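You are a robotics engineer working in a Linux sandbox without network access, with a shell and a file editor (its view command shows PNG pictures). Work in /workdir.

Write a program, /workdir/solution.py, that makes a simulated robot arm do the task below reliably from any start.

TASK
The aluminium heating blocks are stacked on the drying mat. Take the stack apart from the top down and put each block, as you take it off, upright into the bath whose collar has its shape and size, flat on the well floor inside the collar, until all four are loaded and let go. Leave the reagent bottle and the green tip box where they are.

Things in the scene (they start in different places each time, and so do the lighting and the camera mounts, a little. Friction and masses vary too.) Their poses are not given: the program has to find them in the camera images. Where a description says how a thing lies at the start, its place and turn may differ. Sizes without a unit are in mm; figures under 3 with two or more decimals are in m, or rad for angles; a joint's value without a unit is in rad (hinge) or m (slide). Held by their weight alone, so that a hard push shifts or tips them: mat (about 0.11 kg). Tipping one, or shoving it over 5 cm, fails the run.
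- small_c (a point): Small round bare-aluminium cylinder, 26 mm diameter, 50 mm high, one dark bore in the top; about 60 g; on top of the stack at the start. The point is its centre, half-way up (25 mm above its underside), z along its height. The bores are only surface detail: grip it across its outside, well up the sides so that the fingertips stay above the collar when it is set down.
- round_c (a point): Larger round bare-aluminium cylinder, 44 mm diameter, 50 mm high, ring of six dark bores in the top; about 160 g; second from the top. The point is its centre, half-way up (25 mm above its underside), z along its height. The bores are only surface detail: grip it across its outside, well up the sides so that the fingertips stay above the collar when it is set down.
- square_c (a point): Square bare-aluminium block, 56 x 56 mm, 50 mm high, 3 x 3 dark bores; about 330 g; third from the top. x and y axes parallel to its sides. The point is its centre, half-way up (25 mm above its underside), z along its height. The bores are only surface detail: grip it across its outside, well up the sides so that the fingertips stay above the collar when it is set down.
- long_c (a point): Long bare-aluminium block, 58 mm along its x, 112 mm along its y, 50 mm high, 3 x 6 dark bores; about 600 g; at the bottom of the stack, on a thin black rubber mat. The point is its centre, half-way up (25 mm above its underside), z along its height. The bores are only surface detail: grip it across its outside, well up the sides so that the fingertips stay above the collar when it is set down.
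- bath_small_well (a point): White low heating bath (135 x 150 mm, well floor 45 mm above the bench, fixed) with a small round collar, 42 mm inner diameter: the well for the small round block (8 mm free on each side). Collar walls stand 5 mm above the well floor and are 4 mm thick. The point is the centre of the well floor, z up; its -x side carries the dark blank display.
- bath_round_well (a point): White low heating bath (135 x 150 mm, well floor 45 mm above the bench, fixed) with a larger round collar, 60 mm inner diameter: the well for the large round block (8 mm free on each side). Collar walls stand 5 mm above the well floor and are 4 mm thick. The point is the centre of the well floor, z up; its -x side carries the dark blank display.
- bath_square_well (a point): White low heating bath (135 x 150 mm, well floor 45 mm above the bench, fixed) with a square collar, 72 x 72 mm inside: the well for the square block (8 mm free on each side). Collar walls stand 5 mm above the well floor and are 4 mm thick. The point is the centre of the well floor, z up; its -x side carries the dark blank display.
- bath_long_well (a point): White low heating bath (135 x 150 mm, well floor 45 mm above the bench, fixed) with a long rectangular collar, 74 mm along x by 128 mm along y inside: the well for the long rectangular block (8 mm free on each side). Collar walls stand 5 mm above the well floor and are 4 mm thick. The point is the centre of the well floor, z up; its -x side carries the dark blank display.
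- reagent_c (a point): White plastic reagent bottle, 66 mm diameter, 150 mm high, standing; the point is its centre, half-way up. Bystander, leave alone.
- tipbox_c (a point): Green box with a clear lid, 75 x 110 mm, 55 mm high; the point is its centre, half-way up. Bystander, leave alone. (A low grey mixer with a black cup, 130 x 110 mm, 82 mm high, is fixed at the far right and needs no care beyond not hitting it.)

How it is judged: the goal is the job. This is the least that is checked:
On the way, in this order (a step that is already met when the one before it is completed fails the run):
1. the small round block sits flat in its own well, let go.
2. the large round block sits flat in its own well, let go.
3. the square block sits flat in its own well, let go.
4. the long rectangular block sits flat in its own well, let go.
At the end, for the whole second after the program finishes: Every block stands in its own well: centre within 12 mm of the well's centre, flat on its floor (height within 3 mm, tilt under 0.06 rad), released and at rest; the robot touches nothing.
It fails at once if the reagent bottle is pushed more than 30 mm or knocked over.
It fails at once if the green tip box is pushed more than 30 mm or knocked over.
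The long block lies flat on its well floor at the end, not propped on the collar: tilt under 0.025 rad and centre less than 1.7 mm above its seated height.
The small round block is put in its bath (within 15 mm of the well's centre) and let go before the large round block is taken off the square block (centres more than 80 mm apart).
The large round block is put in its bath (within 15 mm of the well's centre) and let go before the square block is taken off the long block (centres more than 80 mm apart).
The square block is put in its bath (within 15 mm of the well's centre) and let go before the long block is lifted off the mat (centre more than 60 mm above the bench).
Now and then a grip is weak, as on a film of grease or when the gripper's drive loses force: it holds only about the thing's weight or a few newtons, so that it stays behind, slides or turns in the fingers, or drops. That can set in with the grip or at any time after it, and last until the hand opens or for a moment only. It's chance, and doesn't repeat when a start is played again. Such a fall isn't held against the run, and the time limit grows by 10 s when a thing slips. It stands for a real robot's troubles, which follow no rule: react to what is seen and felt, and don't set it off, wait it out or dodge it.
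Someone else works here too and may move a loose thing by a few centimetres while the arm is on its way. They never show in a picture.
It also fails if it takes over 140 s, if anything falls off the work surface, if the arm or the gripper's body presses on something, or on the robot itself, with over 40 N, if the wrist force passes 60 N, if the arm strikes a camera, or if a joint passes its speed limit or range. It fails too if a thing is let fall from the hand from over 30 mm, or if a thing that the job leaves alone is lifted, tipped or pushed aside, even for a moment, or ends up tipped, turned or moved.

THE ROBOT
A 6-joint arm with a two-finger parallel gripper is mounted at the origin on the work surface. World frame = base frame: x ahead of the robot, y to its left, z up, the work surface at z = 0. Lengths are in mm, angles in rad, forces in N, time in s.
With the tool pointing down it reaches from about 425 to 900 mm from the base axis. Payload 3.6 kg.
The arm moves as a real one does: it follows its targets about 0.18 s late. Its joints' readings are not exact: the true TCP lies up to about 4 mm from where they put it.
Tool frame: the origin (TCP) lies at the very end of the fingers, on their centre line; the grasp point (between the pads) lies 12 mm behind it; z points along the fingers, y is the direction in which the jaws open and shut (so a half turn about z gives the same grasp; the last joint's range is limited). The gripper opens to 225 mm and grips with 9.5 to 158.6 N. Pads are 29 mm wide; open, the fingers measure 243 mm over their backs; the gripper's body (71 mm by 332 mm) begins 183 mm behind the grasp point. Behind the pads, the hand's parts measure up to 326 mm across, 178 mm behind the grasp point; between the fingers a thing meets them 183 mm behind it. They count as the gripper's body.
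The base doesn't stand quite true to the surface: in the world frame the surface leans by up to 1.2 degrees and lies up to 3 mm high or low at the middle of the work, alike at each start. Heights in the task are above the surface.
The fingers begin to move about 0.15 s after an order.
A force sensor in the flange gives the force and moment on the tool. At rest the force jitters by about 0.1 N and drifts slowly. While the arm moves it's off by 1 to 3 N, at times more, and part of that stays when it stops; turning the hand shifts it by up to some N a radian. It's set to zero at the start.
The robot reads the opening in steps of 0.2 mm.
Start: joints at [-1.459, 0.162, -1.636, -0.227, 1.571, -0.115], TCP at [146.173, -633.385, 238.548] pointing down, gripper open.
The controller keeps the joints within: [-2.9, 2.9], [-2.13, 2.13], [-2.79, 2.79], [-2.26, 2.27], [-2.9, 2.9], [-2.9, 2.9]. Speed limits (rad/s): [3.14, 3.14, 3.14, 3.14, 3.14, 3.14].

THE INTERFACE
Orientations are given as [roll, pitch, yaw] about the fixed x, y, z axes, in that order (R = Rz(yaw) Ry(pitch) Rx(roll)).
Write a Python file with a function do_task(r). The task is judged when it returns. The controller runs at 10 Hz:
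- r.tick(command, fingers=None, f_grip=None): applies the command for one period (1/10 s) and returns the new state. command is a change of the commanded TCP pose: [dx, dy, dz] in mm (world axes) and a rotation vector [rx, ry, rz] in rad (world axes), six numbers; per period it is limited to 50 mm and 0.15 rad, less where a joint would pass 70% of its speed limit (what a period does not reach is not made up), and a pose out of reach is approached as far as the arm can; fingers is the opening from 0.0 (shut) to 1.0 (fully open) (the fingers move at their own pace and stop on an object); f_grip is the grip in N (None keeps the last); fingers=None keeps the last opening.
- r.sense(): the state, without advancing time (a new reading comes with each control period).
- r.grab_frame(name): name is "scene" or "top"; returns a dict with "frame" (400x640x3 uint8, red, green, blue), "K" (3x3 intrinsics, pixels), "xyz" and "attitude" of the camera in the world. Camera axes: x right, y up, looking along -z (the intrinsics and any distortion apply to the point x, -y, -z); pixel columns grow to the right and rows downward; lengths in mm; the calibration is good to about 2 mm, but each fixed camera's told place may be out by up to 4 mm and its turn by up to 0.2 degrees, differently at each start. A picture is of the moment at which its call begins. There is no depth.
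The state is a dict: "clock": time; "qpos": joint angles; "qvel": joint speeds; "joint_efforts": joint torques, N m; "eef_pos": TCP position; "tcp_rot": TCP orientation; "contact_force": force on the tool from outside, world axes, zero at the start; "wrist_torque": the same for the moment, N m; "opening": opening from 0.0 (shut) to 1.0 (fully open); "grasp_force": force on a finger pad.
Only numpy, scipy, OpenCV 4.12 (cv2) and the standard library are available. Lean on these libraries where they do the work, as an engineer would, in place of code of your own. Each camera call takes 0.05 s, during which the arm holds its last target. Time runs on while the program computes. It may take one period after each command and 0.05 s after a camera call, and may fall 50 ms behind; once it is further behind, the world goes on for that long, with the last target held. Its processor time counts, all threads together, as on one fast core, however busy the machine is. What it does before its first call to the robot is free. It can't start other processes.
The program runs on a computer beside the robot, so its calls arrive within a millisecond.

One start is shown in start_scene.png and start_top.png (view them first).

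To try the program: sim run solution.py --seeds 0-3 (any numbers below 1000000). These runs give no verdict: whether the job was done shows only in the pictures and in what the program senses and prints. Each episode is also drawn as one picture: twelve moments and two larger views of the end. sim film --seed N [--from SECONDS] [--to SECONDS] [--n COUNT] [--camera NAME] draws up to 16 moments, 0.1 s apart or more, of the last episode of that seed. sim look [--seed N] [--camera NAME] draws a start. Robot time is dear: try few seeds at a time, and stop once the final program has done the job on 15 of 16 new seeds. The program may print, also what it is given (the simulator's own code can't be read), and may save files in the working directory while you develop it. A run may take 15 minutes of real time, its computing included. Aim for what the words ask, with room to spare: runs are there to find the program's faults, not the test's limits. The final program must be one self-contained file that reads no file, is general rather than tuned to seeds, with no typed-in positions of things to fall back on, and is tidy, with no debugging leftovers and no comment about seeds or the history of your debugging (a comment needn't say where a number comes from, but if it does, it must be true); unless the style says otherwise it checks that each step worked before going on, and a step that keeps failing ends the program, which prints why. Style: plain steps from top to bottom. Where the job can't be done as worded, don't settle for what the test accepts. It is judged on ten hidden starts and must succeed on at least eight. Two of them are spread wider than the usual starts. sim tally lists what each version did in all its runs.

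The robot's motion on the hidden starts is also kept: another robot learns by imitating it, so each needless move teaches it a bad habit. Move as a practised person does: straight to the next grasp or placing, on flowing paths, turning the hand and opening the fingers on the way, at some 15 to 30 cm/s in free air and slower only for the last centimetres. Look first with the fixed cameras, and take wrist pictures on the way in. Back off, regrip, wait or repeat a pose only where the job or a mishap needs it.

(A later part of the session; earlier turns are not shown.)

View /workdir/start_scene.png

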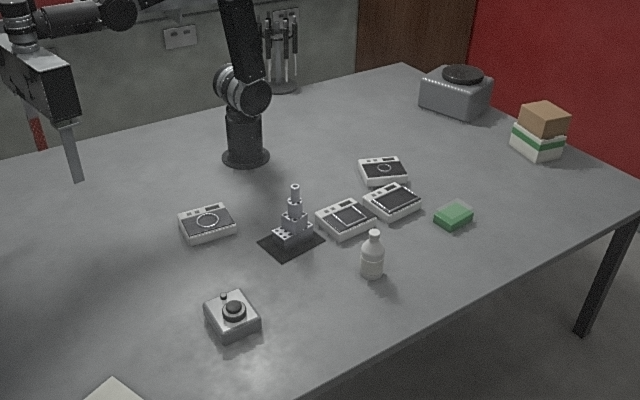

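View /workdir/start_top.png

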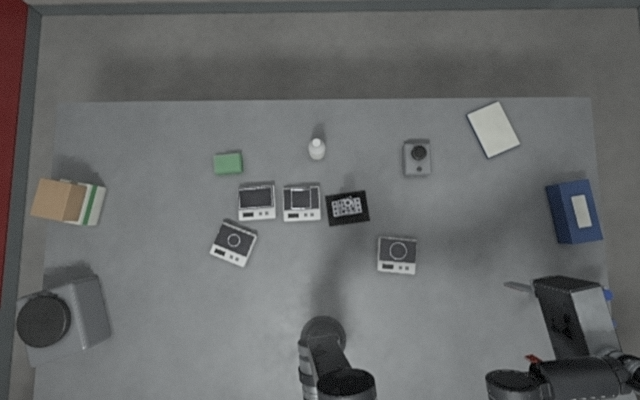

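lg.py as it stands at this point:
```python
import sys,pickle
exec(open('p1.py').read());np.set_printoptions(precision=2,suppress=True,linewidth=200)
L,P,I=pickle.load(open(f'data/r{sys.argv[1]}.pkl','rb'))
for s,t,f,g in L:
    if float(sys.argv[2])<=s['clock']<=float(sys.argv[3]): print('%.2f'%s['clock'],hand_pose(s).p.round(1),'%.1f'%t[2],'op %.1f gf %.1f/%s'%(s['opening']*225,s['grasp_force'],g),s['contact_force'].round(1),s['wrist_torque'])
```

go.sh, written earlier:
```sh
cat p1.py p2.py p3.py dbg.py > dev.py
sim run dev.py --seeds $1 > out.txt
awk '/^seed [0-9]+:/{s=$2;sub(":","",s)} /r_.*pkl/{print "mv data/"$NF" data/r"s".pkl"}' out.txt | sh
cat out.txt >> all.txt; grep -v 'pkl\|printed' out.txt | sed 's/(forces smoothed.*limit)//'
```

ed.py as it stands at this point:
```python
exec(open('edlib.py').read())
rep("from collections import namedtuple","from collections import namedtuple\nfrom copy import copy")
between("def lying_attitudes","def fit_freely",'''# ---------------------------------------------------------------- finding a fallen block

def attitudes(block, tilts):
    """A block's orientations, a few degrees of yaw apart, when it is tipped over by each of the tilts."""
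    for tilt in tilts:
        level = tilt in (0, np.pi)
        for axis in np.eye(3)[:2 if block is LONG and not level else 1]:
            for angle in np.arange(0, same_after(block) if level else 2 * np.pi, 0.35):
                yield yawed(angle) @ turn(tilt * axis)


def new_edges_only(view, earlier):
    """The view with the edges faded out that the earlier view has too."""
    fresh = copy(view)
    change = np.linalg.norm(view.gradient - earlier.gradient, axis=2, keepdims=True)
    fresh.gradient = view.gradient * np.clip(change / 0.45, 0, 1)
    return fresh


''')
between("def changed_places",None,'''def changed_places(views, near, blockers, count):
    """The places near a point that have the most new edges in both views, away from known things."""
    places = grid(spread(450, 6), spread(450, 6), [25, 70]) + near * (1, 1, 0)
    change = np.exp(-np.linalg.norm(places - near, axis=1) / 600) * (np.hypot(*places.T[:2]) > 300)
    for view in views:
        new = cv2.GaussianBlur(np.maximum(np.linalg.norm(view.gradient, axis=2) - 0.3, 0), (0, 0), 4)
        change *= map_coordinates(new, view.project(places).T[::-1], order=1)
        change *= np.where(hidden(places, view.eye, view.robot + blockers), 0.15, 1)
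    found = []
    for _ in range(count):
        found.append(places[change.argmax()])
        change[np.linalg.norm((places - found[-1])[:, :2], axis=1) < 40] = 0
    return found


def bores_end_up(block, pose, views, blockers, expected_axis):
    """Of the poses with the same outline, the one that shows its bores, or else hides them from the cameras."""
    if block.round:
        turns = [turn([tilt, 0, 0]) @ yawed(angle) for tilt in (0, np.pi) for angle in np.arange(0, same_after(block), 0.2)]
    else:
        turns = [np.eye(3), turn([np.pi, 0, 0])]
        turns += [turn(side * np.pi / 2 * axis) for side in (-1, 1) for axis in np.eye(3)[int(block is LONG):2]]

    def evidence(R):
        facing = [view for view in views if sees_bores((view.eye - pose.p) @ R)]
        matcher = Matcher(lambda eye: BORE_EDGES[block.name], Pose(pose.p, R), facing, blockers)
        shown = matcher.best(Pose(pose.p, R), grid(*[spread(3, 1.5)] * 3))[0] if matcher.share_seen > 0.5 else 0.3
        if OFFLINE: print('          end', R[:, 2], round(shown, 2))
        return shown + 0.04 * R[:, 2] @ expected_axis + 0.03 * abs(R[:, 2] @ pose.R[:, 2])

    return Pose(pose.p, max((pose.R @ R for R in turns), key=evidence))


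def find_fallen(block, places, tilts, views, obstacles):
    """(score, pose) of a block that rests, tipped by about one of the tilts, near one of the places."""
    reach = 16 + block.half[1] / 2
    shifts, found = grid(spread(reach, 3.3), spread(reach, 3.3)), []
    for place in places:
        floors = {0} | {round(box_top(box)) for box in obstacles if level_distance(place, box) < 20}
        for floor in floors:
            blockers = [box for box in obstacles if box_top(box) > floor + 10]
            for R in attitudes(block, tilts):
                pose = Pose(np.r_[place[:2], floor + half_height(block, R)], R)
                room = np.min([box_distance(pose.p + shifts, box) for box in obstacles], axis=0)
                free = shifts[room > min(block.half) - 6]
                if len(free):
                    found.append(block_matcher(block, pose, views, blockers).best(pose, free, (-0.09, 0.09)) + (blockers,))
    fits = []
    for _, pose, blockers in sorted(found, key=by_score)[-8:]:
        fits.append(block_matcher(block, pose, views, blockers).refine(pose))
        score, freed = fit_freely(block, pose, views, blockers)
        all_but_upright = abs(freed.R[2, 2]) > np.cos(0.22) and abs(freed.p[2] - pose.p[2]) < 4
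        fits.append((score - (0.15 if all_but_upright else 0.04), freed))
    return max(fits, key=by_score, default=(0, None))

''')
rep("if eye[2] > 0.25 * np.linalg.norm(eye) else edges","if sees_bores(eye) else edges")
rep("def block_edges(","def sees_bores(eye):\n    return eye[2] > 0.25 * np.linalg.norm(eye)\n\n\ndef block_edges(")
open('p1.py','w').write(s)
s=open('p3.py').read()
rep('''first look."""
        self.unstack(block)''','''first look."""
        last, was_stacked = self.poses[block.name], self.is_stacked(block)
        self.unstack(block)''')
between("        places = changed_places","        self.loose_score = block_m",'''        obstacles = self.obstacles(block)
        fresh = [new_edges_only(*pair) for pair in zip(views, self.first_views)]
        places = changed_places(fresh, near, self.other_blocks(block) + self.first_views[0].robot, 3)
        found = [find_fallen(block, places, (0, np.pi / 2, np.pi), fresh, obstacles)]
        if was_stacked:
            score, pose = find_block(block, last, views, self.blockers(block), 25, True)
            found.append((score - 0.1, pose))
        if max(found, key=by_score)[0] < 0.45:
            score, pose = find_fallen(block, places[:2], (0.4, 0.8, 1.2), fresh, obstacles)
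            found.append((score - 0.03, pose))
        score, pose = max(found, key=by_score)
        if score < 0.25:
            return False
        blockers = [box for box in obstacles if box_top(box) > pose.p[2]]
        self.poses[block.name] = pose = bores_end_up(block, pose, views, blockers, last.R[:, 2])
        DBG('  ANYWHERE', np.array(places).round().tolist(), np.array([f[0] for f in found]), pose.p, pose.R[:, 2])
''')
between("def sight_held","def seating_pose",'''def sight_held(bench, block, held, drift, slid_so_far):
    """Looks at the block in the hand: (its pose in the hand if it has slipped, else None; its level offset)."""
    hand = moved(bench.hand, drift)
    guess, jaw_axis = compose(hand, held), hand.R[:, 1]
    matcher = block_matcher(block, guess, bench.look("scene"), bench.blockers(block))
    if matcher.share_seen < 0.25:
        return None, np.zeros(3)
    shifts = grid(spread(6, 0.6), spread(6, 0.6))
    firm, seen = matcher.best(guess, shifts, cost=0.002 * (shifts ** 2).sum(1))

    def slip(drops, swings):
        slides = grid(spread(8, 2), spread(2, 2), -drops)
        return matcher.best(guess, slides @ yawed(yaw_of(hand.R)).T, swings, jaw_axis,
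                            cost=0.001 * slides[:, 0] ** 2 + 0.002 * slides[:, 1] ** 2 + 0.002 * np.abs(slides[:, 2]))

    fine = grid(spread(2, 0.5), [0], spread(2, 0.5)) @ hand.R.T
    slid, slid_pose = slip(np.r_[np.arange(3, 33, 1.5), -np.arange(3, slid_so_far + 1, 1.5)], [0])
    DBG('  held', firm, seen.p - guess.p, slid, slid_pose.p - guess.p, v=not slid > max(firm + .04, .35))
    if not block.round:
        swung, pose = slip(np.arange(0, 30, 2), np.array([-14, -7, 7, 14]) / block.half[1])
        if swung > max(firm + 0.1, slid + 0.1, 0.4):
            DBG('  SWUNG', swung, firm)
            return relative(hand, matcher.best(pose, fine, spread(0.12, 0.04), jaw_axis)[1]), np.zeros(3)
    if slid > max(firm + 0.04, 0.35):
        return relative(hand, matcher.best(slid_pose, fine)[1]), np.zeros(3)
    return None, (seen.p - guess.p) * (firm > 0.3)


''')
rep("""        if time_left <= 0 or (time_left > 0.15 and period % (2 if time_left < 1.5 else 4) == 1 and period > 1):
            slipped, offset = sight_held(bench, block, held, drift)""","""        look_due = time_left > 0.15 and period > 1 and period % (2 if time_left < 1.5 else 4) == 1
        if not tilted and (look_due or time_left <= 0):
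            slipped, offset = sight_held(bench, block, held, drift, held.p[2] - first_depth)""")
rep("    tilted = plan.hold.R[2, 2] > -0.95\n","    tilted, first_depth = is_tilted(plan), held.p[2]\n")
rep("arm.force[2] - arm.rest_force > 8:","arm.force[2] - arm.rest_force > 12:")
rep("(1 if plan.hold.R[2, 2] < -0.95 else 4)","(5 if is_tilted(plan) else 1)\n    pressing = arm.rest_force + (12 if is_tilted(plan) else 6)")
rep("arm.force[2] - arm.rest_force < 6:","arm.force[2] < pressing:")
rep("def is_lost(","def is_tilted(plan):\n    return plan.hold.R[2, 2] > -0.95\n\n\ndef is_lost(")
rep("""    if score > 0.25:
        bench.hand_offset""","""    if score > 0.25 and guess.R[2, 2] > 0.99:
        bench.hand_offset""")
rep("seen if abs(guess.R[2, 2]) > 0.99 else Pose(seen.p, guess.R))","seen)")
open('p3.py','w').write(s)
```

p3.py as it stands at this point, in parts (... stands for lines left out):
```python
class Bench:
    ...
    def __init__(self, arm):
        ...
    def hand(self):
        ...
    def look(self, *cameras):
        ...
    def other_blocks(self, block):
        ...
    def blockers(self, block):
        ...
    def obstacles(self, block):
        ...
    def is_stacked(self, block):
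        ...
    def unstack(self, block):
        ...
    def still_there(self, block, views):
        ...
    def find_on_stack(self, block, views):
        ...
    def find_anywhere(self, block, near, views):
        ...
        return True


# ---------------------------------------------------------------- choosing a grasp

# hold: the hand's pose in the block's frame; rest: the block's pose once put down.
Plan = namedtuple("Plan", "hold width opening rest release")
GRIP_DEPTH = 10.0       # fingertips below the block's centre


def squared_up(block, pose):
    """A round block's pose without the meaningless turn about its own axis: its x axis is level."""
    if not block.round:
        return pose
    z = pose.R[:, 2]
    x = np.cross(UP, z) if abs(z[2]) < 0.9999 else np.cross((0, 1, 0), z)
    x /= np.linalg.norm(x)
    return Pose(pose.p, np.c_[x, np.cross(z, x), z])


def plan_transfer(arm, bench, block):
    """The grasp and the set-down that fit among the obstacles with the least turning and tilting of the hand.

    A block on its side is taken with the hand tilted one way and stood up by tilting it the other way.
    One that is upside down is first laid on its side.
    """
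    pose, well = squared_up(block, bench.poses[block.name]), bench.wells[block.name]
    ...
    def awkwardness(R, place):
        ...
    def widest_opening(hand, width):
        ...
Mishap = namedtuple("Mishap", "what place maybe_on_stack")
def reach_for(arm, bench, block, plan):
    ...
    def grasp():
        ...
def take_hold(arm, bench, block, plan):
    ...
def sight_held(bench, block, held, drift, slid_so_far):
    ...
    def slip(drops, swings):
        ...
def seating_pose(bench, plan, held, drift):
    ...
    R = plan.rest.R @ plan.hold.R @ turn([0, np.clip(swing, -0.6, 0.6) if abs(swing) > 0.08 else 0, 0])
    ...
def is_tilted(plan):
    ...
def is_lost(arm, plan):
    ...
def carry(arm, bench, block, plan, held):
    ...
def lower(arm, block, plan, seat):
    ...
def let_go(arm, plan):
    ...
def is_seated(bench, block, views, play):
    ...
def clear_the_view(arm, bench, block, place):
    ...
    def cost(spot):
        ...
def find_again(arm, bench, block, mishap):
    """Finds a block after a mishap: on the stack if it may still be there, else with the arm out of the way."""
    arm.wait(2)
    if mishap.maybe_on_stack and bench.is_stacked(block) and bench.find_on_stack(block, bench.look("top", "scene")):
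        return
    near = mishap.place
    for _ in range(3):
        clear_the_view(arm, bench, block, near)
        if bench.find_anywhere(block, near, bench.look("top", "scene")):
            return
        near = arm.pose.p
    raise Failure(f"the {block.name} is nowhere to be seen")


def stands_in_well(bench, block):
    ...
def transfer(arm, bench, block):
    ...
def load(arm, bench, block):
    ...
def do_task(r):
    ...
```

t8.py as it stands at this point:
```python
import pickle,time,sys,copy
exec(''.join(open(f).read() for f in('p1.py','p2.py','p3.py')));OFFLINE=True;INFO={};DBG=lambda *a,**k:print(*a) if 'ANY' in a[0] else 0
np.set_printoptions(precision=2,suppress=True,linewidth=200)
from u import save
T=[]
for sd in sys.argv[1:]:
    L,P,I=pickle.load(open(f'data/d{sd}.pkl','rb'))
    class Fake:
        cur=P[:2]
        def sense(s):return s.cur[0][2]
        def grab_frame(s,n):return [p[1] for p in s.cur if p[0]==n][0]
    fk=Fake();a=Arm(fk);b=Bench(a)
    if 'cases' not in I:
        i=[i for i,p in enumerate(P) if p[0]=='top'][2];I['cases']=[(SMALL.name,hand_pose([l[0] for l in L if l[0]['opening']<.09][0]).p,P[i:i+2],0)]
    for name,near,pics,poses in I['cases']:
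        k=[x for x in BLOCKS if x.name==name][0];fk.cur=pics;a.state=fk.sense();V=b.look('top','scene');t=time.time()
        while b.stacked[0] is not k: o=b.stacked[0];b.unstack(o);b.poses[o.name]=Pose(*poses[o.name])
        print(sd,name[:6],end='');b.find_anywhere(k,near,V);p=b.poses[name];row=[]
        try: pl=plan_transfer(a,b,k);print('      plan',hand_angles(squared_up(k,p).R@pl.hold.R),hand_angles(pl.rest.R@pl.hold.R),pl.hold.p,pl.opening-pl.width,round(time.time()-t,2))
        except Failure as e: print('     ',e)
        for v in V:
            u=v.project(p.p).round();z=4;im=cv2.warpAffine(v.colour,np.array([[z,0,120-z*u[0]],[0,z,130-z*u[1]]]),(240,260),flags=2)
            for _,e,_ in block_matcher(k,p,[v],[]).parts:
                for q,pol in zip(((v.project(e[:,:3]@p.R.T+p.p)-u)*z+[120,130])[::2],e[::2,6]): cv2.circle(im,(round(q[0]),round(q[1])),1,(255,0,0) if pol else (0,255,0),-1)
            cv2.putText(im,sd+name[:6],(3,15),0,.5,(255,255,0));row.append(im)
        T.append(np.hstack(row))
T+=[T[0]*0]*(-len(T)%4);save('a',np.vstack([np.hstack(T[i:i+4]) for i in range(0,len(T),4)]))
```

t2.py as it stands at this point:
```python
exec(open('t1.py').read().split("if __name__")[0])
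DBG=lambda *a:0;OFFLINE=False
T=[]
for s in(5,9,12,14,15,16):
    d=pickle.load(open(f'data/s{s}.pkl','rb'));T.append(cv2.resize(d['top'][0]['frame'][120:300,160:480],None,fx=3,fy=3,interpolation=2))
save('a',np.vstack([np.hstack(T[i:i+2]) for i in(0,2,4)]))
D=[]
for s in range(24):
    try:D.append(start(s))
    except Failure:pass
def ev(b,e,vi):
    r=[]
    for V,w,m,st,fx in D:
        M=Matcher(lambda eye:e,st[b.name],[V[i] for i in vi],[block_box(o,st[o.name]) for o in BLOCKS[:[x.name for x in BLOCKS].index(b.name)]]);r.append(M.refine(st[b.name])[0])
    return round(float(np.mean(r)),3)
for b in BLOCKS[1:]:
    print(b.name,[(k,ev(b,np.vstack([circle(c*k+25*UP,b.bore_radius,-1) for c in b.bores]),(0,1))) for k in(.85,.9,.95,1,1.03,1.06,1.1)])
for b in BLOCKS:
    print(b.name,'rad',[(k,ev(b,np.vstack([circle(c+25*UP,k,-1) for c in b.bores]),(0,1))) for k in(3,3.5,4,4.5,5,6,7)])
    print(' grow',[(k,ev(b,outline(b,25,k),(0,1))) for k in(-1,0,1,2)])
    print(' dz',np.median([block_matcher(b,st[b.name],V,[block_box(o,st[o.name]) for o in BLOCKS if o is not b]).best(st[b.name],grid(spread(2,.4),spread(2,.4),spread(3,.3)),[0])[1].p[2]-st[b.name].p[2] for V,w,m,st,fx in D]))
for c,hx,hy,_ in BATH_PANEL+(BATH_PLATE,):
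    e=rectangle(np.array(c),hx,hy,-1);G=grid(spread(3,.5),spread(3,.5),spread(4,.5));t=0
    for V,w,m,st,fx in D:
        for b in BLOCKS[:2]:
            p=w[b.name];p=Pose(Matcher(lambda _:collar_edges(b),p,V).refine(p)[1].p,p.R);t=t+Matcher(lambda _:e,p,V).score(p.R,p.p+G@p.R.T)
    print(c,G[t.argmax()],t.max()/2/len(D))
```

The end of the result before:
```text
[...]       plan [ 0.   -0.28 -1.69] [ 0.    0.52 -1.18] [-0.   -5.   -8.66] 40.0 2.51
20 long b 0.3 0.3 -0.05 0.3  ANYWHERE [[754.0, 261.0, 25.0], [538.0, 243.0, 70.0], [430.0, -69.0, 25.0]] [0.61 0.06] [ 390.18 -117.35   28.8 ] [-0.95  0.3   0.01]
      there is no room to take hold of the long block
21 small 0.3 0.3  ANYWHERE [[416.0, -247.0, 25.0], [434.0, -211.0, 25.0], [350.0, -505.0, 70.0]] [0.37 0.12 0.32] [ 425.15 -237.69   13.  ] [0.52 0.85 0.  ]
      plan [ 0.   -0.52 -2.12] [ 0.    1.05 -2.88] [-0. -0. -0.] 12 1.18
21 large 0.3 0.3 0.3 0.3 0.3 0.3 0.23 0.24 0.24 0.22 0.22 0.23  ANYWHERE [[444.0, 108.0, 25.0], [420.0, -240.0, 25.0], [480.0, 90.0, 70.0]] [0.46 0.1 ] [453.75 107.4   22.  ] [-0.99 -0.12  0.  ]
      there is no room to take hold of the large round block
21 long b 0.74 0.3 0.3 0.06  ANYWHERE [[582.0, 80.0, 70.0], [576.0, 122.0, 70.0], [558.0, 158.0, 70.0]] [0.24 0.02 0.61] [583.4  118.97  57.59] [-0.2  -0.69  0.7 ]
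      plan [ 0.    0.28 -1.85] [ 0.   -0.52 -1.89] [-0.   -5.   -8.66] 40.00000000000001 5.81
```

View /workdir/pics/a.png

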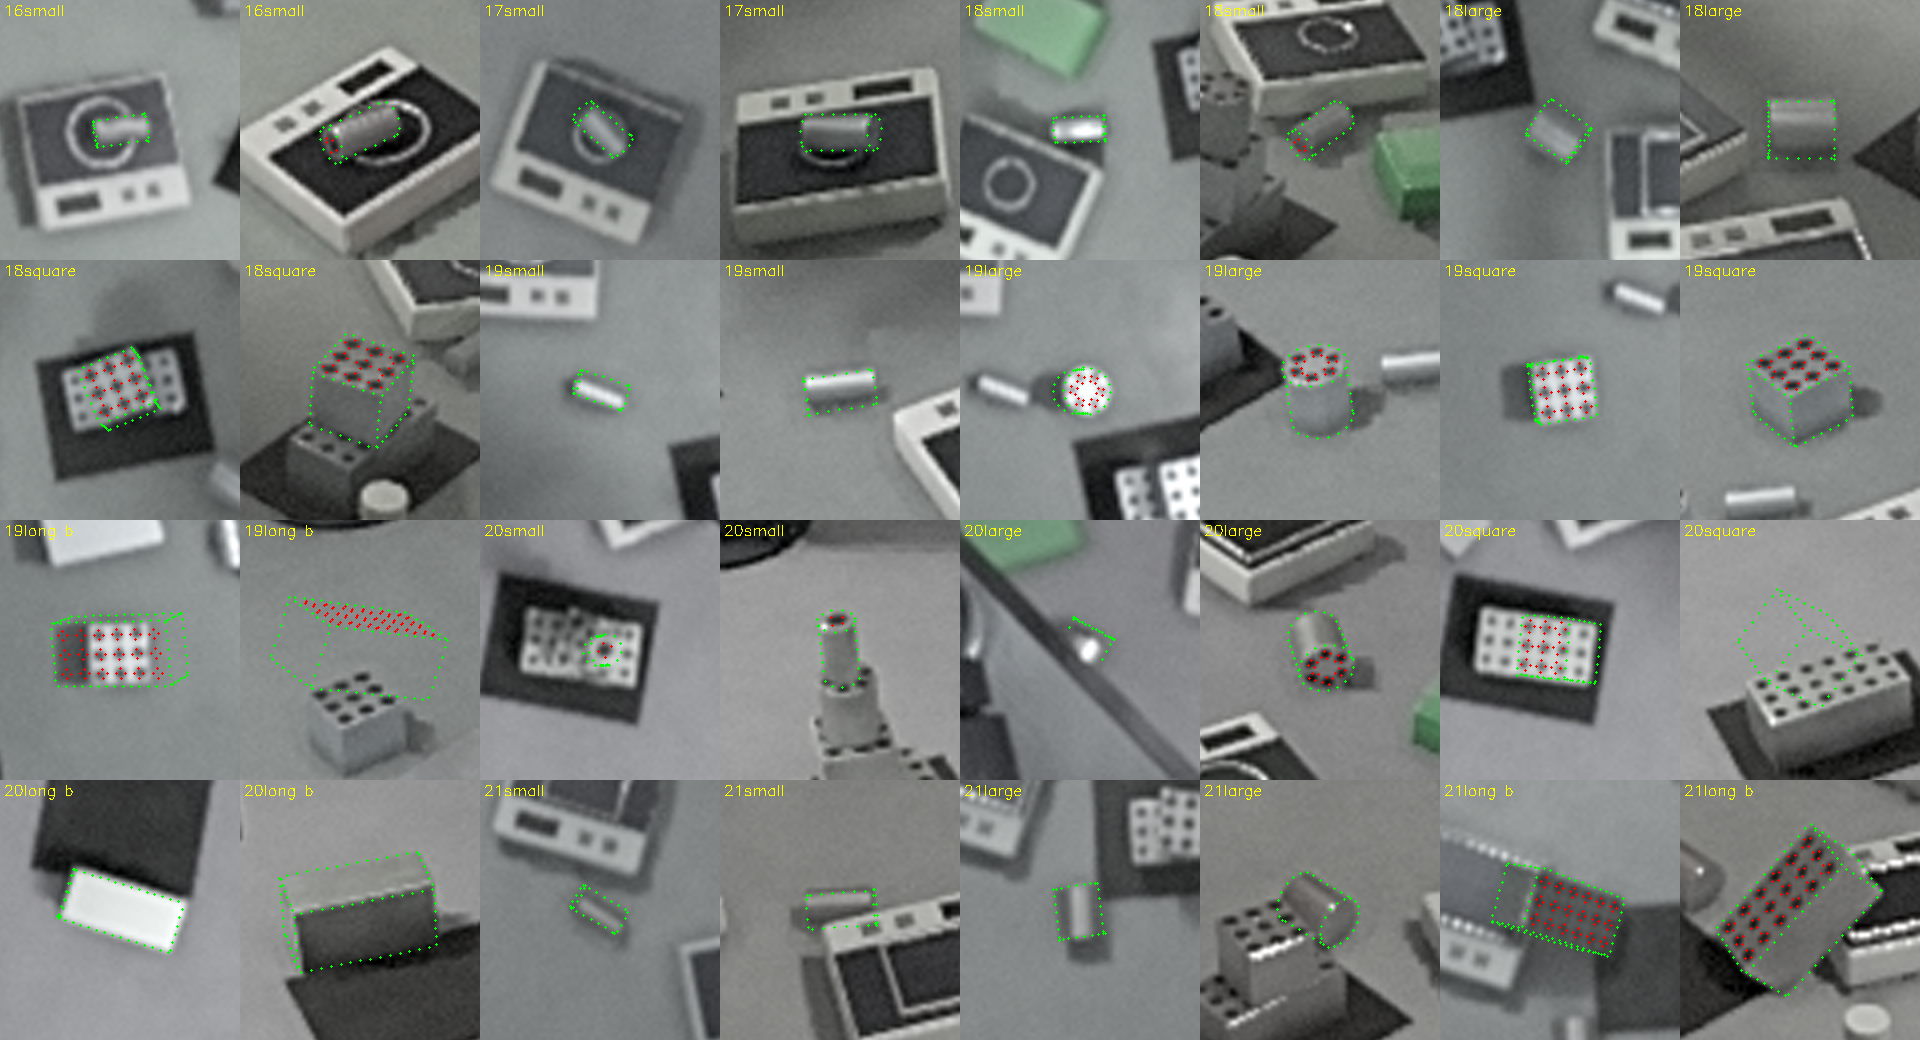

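```bash
cd /workdir; cat > ed.py <<'E'
exec(open('edlib.py').read())
rep("""        change *= map_coordinates(new, view.project(places).T[::-1], order=1)
        change *= np.where(hidden(places, view.eye, view.robot + blockers), 0.15, 1)
""","""        change *= np.sqrt(map_coordinates(cv2.GaussianBlur(new * unknown, (0, 0), 4), view.project(places).T[::-1], order=1))
""")
rep("""        new = cv2.GaussianBlur(np.maximum(np.linalg.norm(view.gradient, axis=2) - 0.3, 0), (0, 0), 4)
""","""        new = np.maximum(np.linalg.norm(view.gradient, axis=2) - 0.4, 0)
        unknown = np.ones_like(new)
        for box in view.robot + known:
            corners = grid(*np.outer(np.add(box.half, 6), (-1, 1))) @ box.R.T + box.p
            cv2.fillConvexPoly(unknown, cv2.convexHull(view.project(corners).round().astype(np.int32)), 0.15)
""")
rep("def changed_places(views, near, blockers, count)","def changed_places(views, near, known, count)")
rep("axis=1) / 600)","axis=1) / 900)")
rep("(-0.09, 0.09)) + (blockers,))","(-0.09, 0.09)) + (floor, blockers))")
between("    for _, pose, blockers in sorted","    return max(fits",'''    for _, pose, floor, blockers in sorted(found, key=by_score)[-8:]:
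        fits.append(block_matcher(block, pose, views, blockers).refine(pose))
        if min(box_distance(pose.p, box) for box in obstacles) < np.linalg.norm(block.half):
            score, freed = fit_freely(block, pose, views, blockers)
            if -2 < freed.p[2] - half_height(block, freed.R) - floor < COLLAR_HEIGHT + 2:
                fits.append((score - (0.15 if abs(freed.R[2, 2]) > np.cos(0.22) else 0.04), freed))
''')
open('p1.py','w').write(s)
s=open('p3.py').read()
rep("self.first_views[0].robot, 3)","self.first_views[0].robot, 4)")
between("def plan_transfer","# -------",'''def spins(block):
    """The turns about its axis that offer the jaws a pair of a block's sides."""
    return [yawed(angle) for angle in np.linspace(0, 2 * np.pi, 24 if block.round else 4, endpoint=False)]


def best_plan(arm, bench, block, rests, tilts):
    """The grasp and the set-down that fit among the obstacles with the least turning and tilting of the hand."""
    pose, obstacles = squared_up(block, bench.poses[block.name]), bench.obstacles(block)

    def awkwardness(R, place):
        """The cost of a slanting hand, and of a finger between the block and the scene camera."""
        sight = (bench.first_views[1].eye - place)[:2]
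        hiding = abs(R[:2, 1] @ sight) / np.linalg.norm(sight) - (0.45 if block.round else 0.85)
        return 10 * (1 + R[2, 2]) + 10 * abs(R[2, 1]) + 3 * max(hiding, 0)

    def widest_opening(hand, width):
        if not reachable(hand) or not reachable(moved(hand, 70 * UP)):
            return None
        return next((width + gap for gap in (40, 24, 12) if hand_fits(hand, width + gap, obstacles)
                     and hand_fits(hand, width + gap / 3, obstacles)), None)

    options = []
    for spin, tilt in product(spins(block), np.radians(tilts)):
        hold = spin @ turn([0, tilt, 0]) @ DOWN
        take = pose.R @ hold
        if take[2, 2] > -0.45 or abs(take[2, 1]) > 0.6:
            continue
        width = 2 * (block.half[0] if block.round else np.abs(spin[:, 1]) @ block.half)
        cost = abs(yaw_of(take) - yaw_of(arm.target.R)) + awkwardness(take, pose.p) + width / 25
        for rest in rests:
            put = rest.R @ hold
            if put[2, 2] > -0.45 or abs(put[2, 1]) > 0.1:
                continue
            turning = 1.2 * abs(yaw_of(put) - yaw_of(take))
            if block is SQUARE:     # the long block comes next, and is taken across its width
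                turning += np.arcsin(min(abs(put[:, 1] @ bench.poses[LONG.name].R[:, 1]), 1))
            options.append((cost + turning + awkwardness(put, rest.p), hold, width, rest))
    options.sort(key=by_score)

    for depth in GRIP_DEPTHS:
        openings = {}
        for _, R, width, rest in options:
            hold = Pose(depth * R[:, 2], R)
            if R.tobytes() not in openings:
                openings[R.tobytes()] = widest_opening(compose(pose, hold), width)
            opening = openings[R.tobytes()]
            collar = COLLAR_HEIGHT if rest.p[2] > WELL_FLOOR + 20 else 0
            release = opening and widest_opening(moved(compose(rest, hold), -collar * UP), width)
            if release:
                return Plan(hold, width, opening, rest, release)
    return None


def lying_rests(bench, block):
    """Poses in which a block lies on a free patch of bench, across the arm's reach, ready to be stood up."""
    spots = np.array([yawed(bearing) @ (reach, 0, 0) for bearing in spread(1, 0.05) for reach in range(520, 701, 30)])
    room = np.min([level_distance(spots, box) - box_top(box) / 2 for box in bench.obstacles(block)], axis=0)
    spot = spots[np.argmax(np.minimum(room, 80) - 0.04 * np.linalg.norm(spots - bench.poses[block.name].p, axis=1))]
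    turns = [yawed(np.arctan2(spot[1], spot[0]) + angle) @ turn([np.pi / 2, 0, 0]) @ spin
             for angle in (0.3, np.pi - 0.3) for spin in spins(block)]
    return [Pose(spot + half_height(block, R) * UP, R) for R in turns]


def plan_transfer(arm, bench, block):
    """How to take a block to its well.

    A block on its side is taken with the hand tilted one way and stood up by tilting it the other way.
    One that cannot be stood up in one go is first laid down where it can.
    """
    well = bench.wells[block.name]
    seats = [Pose(well.p + 25 * UP, spin if block.round else well.R @ spin)
             for spin in spins(block)[::2 if block is LONG else 1]]
    upright = bench.poses[block.name].R[2, 2] > 0.99
    plan = ((upright and best_plan(arm, bench, block, seats, [0]))
            or best_plan(arm, bench, block, seats, spread(60, 15))
            or best_plan(arm, bench, block, lying_rests(bench, block), spread(135, 22.5)))
    if not plan:
        raise Failure(f"there is no room to take hold of the {block.name}")
    return plan


''')
rep("GRIP_DEPTH = 10.0       # fingertips below the block's centre","GRIP_DEPTHS = (10, 0, -5, -10)      # how far the fingertips reach past the block's centre, best first")
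rep("""        if bench.find_anywhere(block, near, bench.look("top", "scene")):
            return
        near = arm.pose.p
""","""        views = bench.look("top", "scene")
        if not bench.find_anywhere(block, near, views):
            near = arm.pose.p
            continue
        near = bench.poses[block.name].p
        if all(block_matcher(block, bench.poses[block.name], [view], []).share_seen > 0.7 for view in views):
            return
""")
rep("    for _ in range(3):\n        clear_the_view","    for _ in range(4):\n        clear_the_view")
open('p3.py','w').write(s)
s=open('p1.py').read();rep("from copy import copy","from copy import copy\nfrom itertools import product");open('p1.py','w').write(s)
s=open('t8.py').read();rep("OFFLINE=True","OFFLINE=False");rep("pl.hold.p,pl.opening-pl.width","pl.hold.p,pl.rest.p,round(pl.opening-pl.width)");open('t8.py','w').write(s)
E
python3 ed.py; python3 t8.py 16 17 18 19 20 21
```

```text
16 small   ANYWHERE [[544.0, -236.0, 70.0], [526.0, -200.0, 25.0], [562.0, -272.0, 70.0], [502.0, -236.0, 25.0]] [0.44 0.1  0.41] [ 538.49 -231.86   58.8 ] [ 0.11 -0.99  0.09]
      plan [-0.    0.69 -1.46] [-0.   -0.79 -1.31] [-0. -0. -0.] [597.2 187.3  70. ] 40 1.18
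17 small   ANYWHERE [[395.0, -396.0, 70.0], [359.0, -414.0, 25.0], [437.0, -396.0, 70.0], [395.0, -438.0, 70.0]] [0.39 0.2  0.35] [ 392.21 -396.78   62.6 ] [-0.65 -0.76 -0.09]
      plan [-0.    0.87 -2.28] [ 0.   -0.79 -2.88] [-0. -0. -0.] [ 384.8 -399.9   70. ] 40 1.17
18 small   ANYWHERE [[586.0, 329.0, 25.0], [568.0, 365.0, 25.0], [622.0, 311.0, 25.0], [628.0, 437.0, 25.0]] [0.44 0.23 0.3 ] [580.86 337.75  13.  ] [ 0.17 -0.99 -0.  ]
      plan [-0.3   0.5  -1.55] [-0.   -1.05 -1.31] [2.24 8.37 5.  ] [520.  396.6  70. ] 12 1.19
18 large   ANYWHERE [[549.0, 53.0, 25.0], [585.0, 35.0, 25.0], [531.0, 89.0, 25.0], [357.0, 11.0, 25.0]] [0.43 0.05 0.18] [555.07  52.02  22.  ] [0.57 0.82 0.  ]
      plan [ 0.3  -0.5  -2.32] [ 0.    1.05 -2.62] [-0. -0. -0.] [ 478.7 -270.4   70. ] 24 1.05
18 square  ANYWHERE [[277.0, 121.0, 25.0], [751.0, -167.0, 25.0], [319.0, 121.0, 25.0], [319.0, 19.0, 25.0]] [0.16 0.61] [635.6 168.   79. ] [0. 0. 1.]
      plan [ 0.    0.   -1.14] [ 0.    0.   -1.51] [  0.   0. -10.] [513.  -73.4  70. ] 40 1.31
19 small   ANYWHERE [[480.0, -251.0, 25.0], [450.0, -221.0, 25.0], [498.0, -215.0, 70.0], [462.0, -287.0, 25.0]] [0.45 0.11] [ 476.67 -258.21   13.  ] [-0.33 -0.95  0.  ]
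      plan [ 0.    0.52 -1.9 ] [ 0.   -1.05 -1.05] [-0. -0. -0.] [687.8  66.9  70. ] 40 0.55
19 large   ANYWHERE [[458.0, -328.0, 25.0], [494.0, -346.0, 25.0], [494.0, -304.0, 25.0], [440.0, -292.0, 25.0]] [0.58 0.05] [ 470.82 -332.04   25.  ] [0. 0. 1.]
      plan [ 0.    0.   -0.79] [ 0.    0.   -0.79] [  0.   0. -10.] [ 634.6 -179.8   70. ] 40 0.67
19 square  ANYWHERE [[393.0, -176.0, 70.0], [357.0, -158.0, 25.0], [399.0, -134.0, 25.0], [357.0, -200.0, 25.0]] [0.76 0.26] [ 381.15 -174.44   25.  ] [0. 0. 1.]
      plan [ 0.    0.   -1.43] [ 0.    0.   -1.54] [  0.   0. -10.] [461.2 343.6  70. ] 40 1.29
19 long b  ANYWHERE [[495.0, -94.0, 25.0], [489.0, -202.0, 25.0], [477.0, -160.0, 70.0], [531.0, -118.0, 70.0]] [0.82 0.02] [ 504.76 -159.24   25.  ] [-0.98 -0.18 -0.  ]
      plan [-0.   -0.    0.18] [0.   0.   1.17] [10. -0. -0.] [ 535.39 -450.95   29.  ] 40 2.2
20 small   ANYWHERE [[231.0, 242.0, 25.0], [225.0, 200.0, 25.0], [333.0, 242.0, 70.0], [519.0, -316.0, 25.0]] [0.3  0.58] [ 474.7 -136.1  179. ] [0. 0. 1.]
      plan [ 0.    0.   -0.79] [ 0.    0.   -0.79] [  0.   0. -10.] [ 483.  -402.8   70. ] 40 0.75
20 large   ANYWHERE [[760.0, 268.0, 25.0], [556.0, 244.0, 25.0], [742.0, 304.0, 25.0], [742.0, 232.0, 25.0]] [0.44 0.07 0.29] [531.48 253.19  22.  ] [ 0.88 -0.48 -0.  ]
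      plan [-0.    0.79 -0.5 ] [-0.   -0.79 -1.05] [-0.   -7.07 -7.07] [649.9  56.4  70. ] 40 1.21
20 square  ANYWHERE [[755.0, 268.0, 25.0], [635.0, -38.0, 25.0], [623.0, -80.0, 25.0], [587.0, -62.0, 25.0]] [0.64 0.24] [607.66 -51.87  28.  ] [-0.77  0.64  0.  ]
      there is no room to take hold of the square block
20 long b  ANYWHERE [[430.0, -69.0, 25.0], [754.0, 261.0, 25.0], [388.0, -63.0, 25.0], [436.0, -111.0, 25.0]] [0.64 0.04] [ 392.88 -117.75   33.  ] [-0.96  0.29  0.  ]
      plan [ 0.    0.   -0.29] [0.   0.   0.87] [10. -0. -0.] [ 280.96 -437.56   29.  ] 40 3.23
21 small   ANYWHERE [[416.0, -247.0, 25.0], [434.0, -211.0, 25.0], [434.0, -61.0, 25.0], [434.0, -283.0, 25.0]] [0.37 0.12 0.32] [ 425.15 -237.69   13.  ] [0.52 0.85 0.  ]
      plan [ 0.   -0.52 -2.12] [ 0.    1.05 -2.88] [-0. -0. -0.] [ 350.4 -395.1   70. ] 12 0.78
21 large   ANYWHERE [[450.0, 114.0, 25.0], [480.0, 84.0, 70.0], [408.0, 114.0, 25.0], [486.0, 132.0, 25.0]] [0.45 0.1 ] [453.45 107.8   22.  ] [-0.99 -0.13  0.  ]
      plan [0.   0.   0.13] [ 0.    0.   -0.87] [ -0. -10.  -0.] [378.21 589.03  22.  ] 40 0.96
21 long b  ANYWHERE [[582.0, 86.0, 70.0], [558.0, 158.0, 70.0], [540.0, 86.0, 25.0], [588.0, 128.0, 70.0]] [0.24 0.02 0.61] [583.5  119.07  57.59] [-0.2  -0.69  0.7 ]
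      plan [ 0.    0.28 -1.85] [ 0.   -0.52 -1.89] [-0.   -5.   -8.66] [611.9 214.4  70. ] 40 8.53
```

```bash
cd /workdir; cat > ed.py <<'E'
exec(open('edlib.py').read());s=open('p3.py').read()
rep("(10, 0, -5, -10)      #","(10, 0, -5, -10, -20)     #")
rep("openings[R.tobytes()] = widest_opening(compose(pose, hold), width)","openings[R.tobytes()] = pads_cover(block, hold) and widest_opening(compose(pose, hold), width)")
rep("def best_plan(",'''def pads_cover(block, hold):
    """Whether enough of a block lies between the pads; a round one touches them only along its axis."""
    points = grid([0], [0], spread(24, 2)) if block.round else grid(*np.outer(block.half, np.linspace(-1, 1, 9)))
    x, _, z = ((points - hold.p) @ hold.R).T
    return np.mean((np.abs(x) < 14.5) & (z < -0.5)) > (0.25 if block.round else 0.1)


def best_plan(''')
open('p3.py','w').write(s)
E
python3 ed.py; python3 t8.py 18 20 | grep -v ANY; echo "SHIFT={'la':([-30,-20,0],.3,1),'sq':([0,19,0],0,0),'lo':([2,36,0],0,1)}" > inject.txt; sh go.sh 14; echo "DROP={26:14,44:13}" > inject.txt;  sh go.sh 16-17
```

```text
      there is no room to take hold of the small round block
      plan [ 0.3  -0.5  -2.32] [ 0.    1.05 -2.62] [-0. -0. -0.] [ 478.7 -270.4   70. ] 24 1.01
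      plan [ 0.    0.   -1.14] [ 0.    0.   -1.51] [  0.   0. -10.] [513.  -73.4  70. ] 40 1.43
      plan [ 0.    0.   -0.79] [ 0.    0.   -0.79] [  0.   0. -10.] [ 483.  -402.8   70. ] 40 0.76
      plan [-0.    0.79 -0.5 ] [-0.   -0.79 -1.05] [-0.   -7.07 -7.07] [649.9  56.4  70. ] 40 1.03
      plan [ 0.   0.  -0.7] [0.   0.   0.87] [ 0. 20.  0.] [ 280.96 -437.56   28.  ] 40 1.42
      plan [ 0.    0.   -0.29] [0.   0.   0.87] [10. -0. -0.] [ 280.96 -437.56   29.  ] 40 3.49
seed 14: ran (36.8 s, 2.35 s of it while the program computed)
  peaks : {'wrist_N': 12.65, 'joint_speed': 0.4}
    recon 0.49 0.14
    4.16   grip 25.68 0.65 [-0.35  0.35 -0.  ] [-0.   -0.   -0.79]
    6.61   drift [ 0.3 -0.3  0. ]
    7.36   touch 0.05 [-0.81 -0.74 -0.74  3.96]
    7.56   SEATED? small round block 0.53 [ 0.29 -0.5 ] 0.58
    7.56 INJECT SHIFT [-30, -20, 0]
    8.66   still 0.14 0.3 [8.8 5.2 0. ] 1.0
    The large round block is not where it was.
    8.91   ON STACK 0.67 [29.  20.7  0. ] [0.67 0.52 0.67]
    11.41   grip 43.65 0.63 [-0.35  1.77 -0.  ] [-0.   -0.   -0.79]
    15.51   drift [0.9 3.  0. ]
    16.26   touch 0.09 [-1.6  -1.6  -1.6   5.75]
    16.46   SEATED? large round block 0.33 [0.92 0.11] 0.92
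    16.46 INJECT SHIFT [0, 19, 0]
    19.16   still 0.42 0.7 [3.2 0.9 0. ] 1.0
    The square block is not where it was.
    19.41   ON STACK 0.74 [ -1. -18.   0.] [0.74 0.69]
    22.05   grip 56.0 0.74 [-0.12 -0.48 -0.  ] [-0.   -0.   -0.25]
    24.70   drift [-0.3  0.6  0. ]
    25.45   touch 0.19 [-3.84 -3.91 -3.93  4.74]
    25.65   SEATED? square block 0.67 [ 1.14 -1.01] 1.21
    25.65 INJECT SHIFT [2, 36, 0]
    26.55   still 0.5 0.8 [-1.8  0.2  0. ] 1.0
    The long block is not where it was.
    26.80   ON STACK 0.83 [ -2.5 -36.    0. ] [0.83]
    30.35   grip 57.94 0.76 [0. 0. 0.] [-0.   -0.   -1.59]
    33.45   drift [0.6 0.6 0. ]
    34.30   touch 0.15 [-6.73 -6.59 -1.07 10.12]
    34.50   SEATED? long block 0.63 [ 1.77 -0.02] 2.47
    All four blocks are in their wells.
seed 14 drawn, picture: /workdir/pics/film_48_14.png
1 run
seed 16: stopped at 23.07 s: the force at the wrist passed 60 N (23.07 s, 1.47 s of it while the program computed)
  peaks : {'wrist_N': 60.23, 'joint_speed': 0.49}
    recon 1.13 0.15
    3.90   grip 25.68 0.46 [-0.71  2.83 -0.  ] [-0.   -0.   -0.79]
    5.40 INJECT DROP
    The small round block has slipped from the fingers.
    7.95   ANYWHERE [[543.0, -230.0, 70.0], [561.0, -266.0, 70.0], [507.0, -212.0, 25.0], [507.0, -254.0, 25.0]] [0.46 0.12] [ 542.08 -232.45   62.8 ] [ 0.11 -0.99  0.11]
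    11.52   grip 26.07 0.52 [-0.36 -1.05  0.15] [-0.    0.41 -1.46]
    15.32   drift [0. 0. 0.]
    16.42   touch 1.53 [5.16 5.09 4.89 9.01]
    16.62   SEATED? small round block 0.62 [ 5.91 -4.57] 7.47
    20.97   grip 43.65 0.56 [0. 0. 0.] [-0.   -0.   -0.79]
    22.42 INJECT DROP
    22.67   held 0.29 [ 6.  -2.4  0. ] 0.56 [-1.42  1.41 -9.  ]
    The large round block has slipped from the fingers.
seed 17: ran (53.41 s, 3.26 s of it while the program computed)
  peaks : {'wrist_N': 16.96, 'joint_speed': 0.4}
    recon 1.29 0.08
    4.87   grip 25.68 0.75 [0.71 2.83 0.  ] [ 0.   -0.   -0.79]
    6.47 INJECT DROP
    The small round block has slipped from the fingers.
    9.07   ANYWHERE [[394.0, -396.0, 70.0], [358.0, -414.0, 25.0], [436.0, -396.0, 70.0], [412.0, -432.0, 70.0]] [0.37 0.21 0.32] [ 382.49 -393.69   58.  ] [-0.68 -0.74  0.  ]
    13.25   grip 26.26 0.23 [-1.33  2.4   1.32] [ 0.    0.79 -2.31]
    16.05   drift [0. 0. 0.]
    16.75   touch 4.96 [-4.99 -5.3  -5.11  3.15]
    16.95   SEATED? small round block 0.0 [0. 0.] 0.0
    The small round block is not yet in its well.
    19.85   ANYWHERE [[379.0, -400.0, 70.0], [415.0, -418.0, 70.0], [379.0, -442.0, 25.0], [661.0, -304.0, 70.0]] [0.62] [ 390.8 -397.8   70. ] [0. 0. 1.]
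    19.85   SEATED? small round block 0.68 [4.82 3.95] 6.23
    24.40   grip 43.65 0.63 [0. 0. 0.] [ 0.   -0.   -1.05]
    25.85 INJECT DROP
    26.10   held 0.12 [2.4 1.2 0. ] 0.51 [  0.   0. -12.]
    The large round block has slipped from the fingers.
    28.50   ANYWHERE [[588.0, -48.0, 25.0], [624.0, -66.0, 25.0], [588.0, -90.0, 25.0], [624.0, -24.0, 25.0]] [0.46 0.08] [593.09 -52.08  22.  ] [ 0.08 -1.    0.  ]
    31.96   grip 43.84 0.37 [ 0.9  -0.42 -0.52] [ 0.    0.52 -1.49]
    35.46   drift [0. 0. 0.]
    37.26   touch -3.52 [-4.66 -4.86 -2.67  1.45]
    37.46   SEATED? large round block 0.59 [1.28 3.89] 4.1
    40.86   grip 56.0 0.51 [-0.23  1.09 -0.  ] [ 0.   -0.   -1.83]
    43.01   drift [0.3 0.  0. ]
    43.86   touch 0.06 [-4.22 -3.77  0.88 13.73]
    44.06   SEATED? square block 0.57 [ 1.72 -0.88] 1.86
    46.86   grip 57.94 0.82 [-0.24  0.67 -0.  ] [ 0.    0.   -2.02]
    50.06   drift [1.5 1.5 0. ]
    50.91   touch 0.04 [-6.28 -6.33  0.92  7.72]
    51.11   SEATED? long block 0.65 [2.21 0.01] 2.49
    All four blocks are in their wells.
seed 16 drawn, picture: /workdir/pics/film_50_16.png
seed 17 drawn, picture: /workdir/pics/film_50_17.png
2 run
```

```bash
cd /workdir; python3 lg.py 16 22.2 24; sim film --seed 16 --from 22.4 --to 23.1 --n 8; cp $(ls -t pics/part* | head -1) pics/b.png
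```

View /workdir/pics/b.png

```text
22.32 [ 526.2 -302.5  142.5] 125.4 op 43.6 gf 15.0/15.0 [ 1.6 -1.3 -0.1] [-0.34 -0.   -0.  ]
22.42 [ 530.4 -278.9  134.2] 118.1 op 43.6 gf 15.0/15.0 [ 1.2  1.1 -1.3] [ 0.03 -0.13 -0.02]
22.57 [ 535.1 -248.4  122.4] 105.3 op 43.6 gf 15.0/15.0 [ 1.7  0.3 -1.1] [-0.02 -0.07 -0.01]
22.67 [ 538.1 -233.3  115.6] 92.2 op 46.5 gf 0.0/15.0 [0.6 2.3 0.2] [ 0.18  0.03 -0.01]
22.82 [ 540.8 -220.1  103.2] 83.4 op 50.2 gf 0.0/15.0 [2.4 2.2 1.2] [ 0.14 -0.01 -0.03]
22.92 [ 542.3 -217.4   95.1] 80.7 op 47.5 gf 2.8/15.0 [ 4.1 -0.6  6.9] [-0.51 -0.5  -0.05]
23.02 [ 548.2 -217.2   93.7] 78.4 op 35.7 gf 27.5/15.0 [ 1.7  9.2 56.1] [ 4.56 -0.64  0.18]
picture: /workdir/pics/part_1_16.png
```

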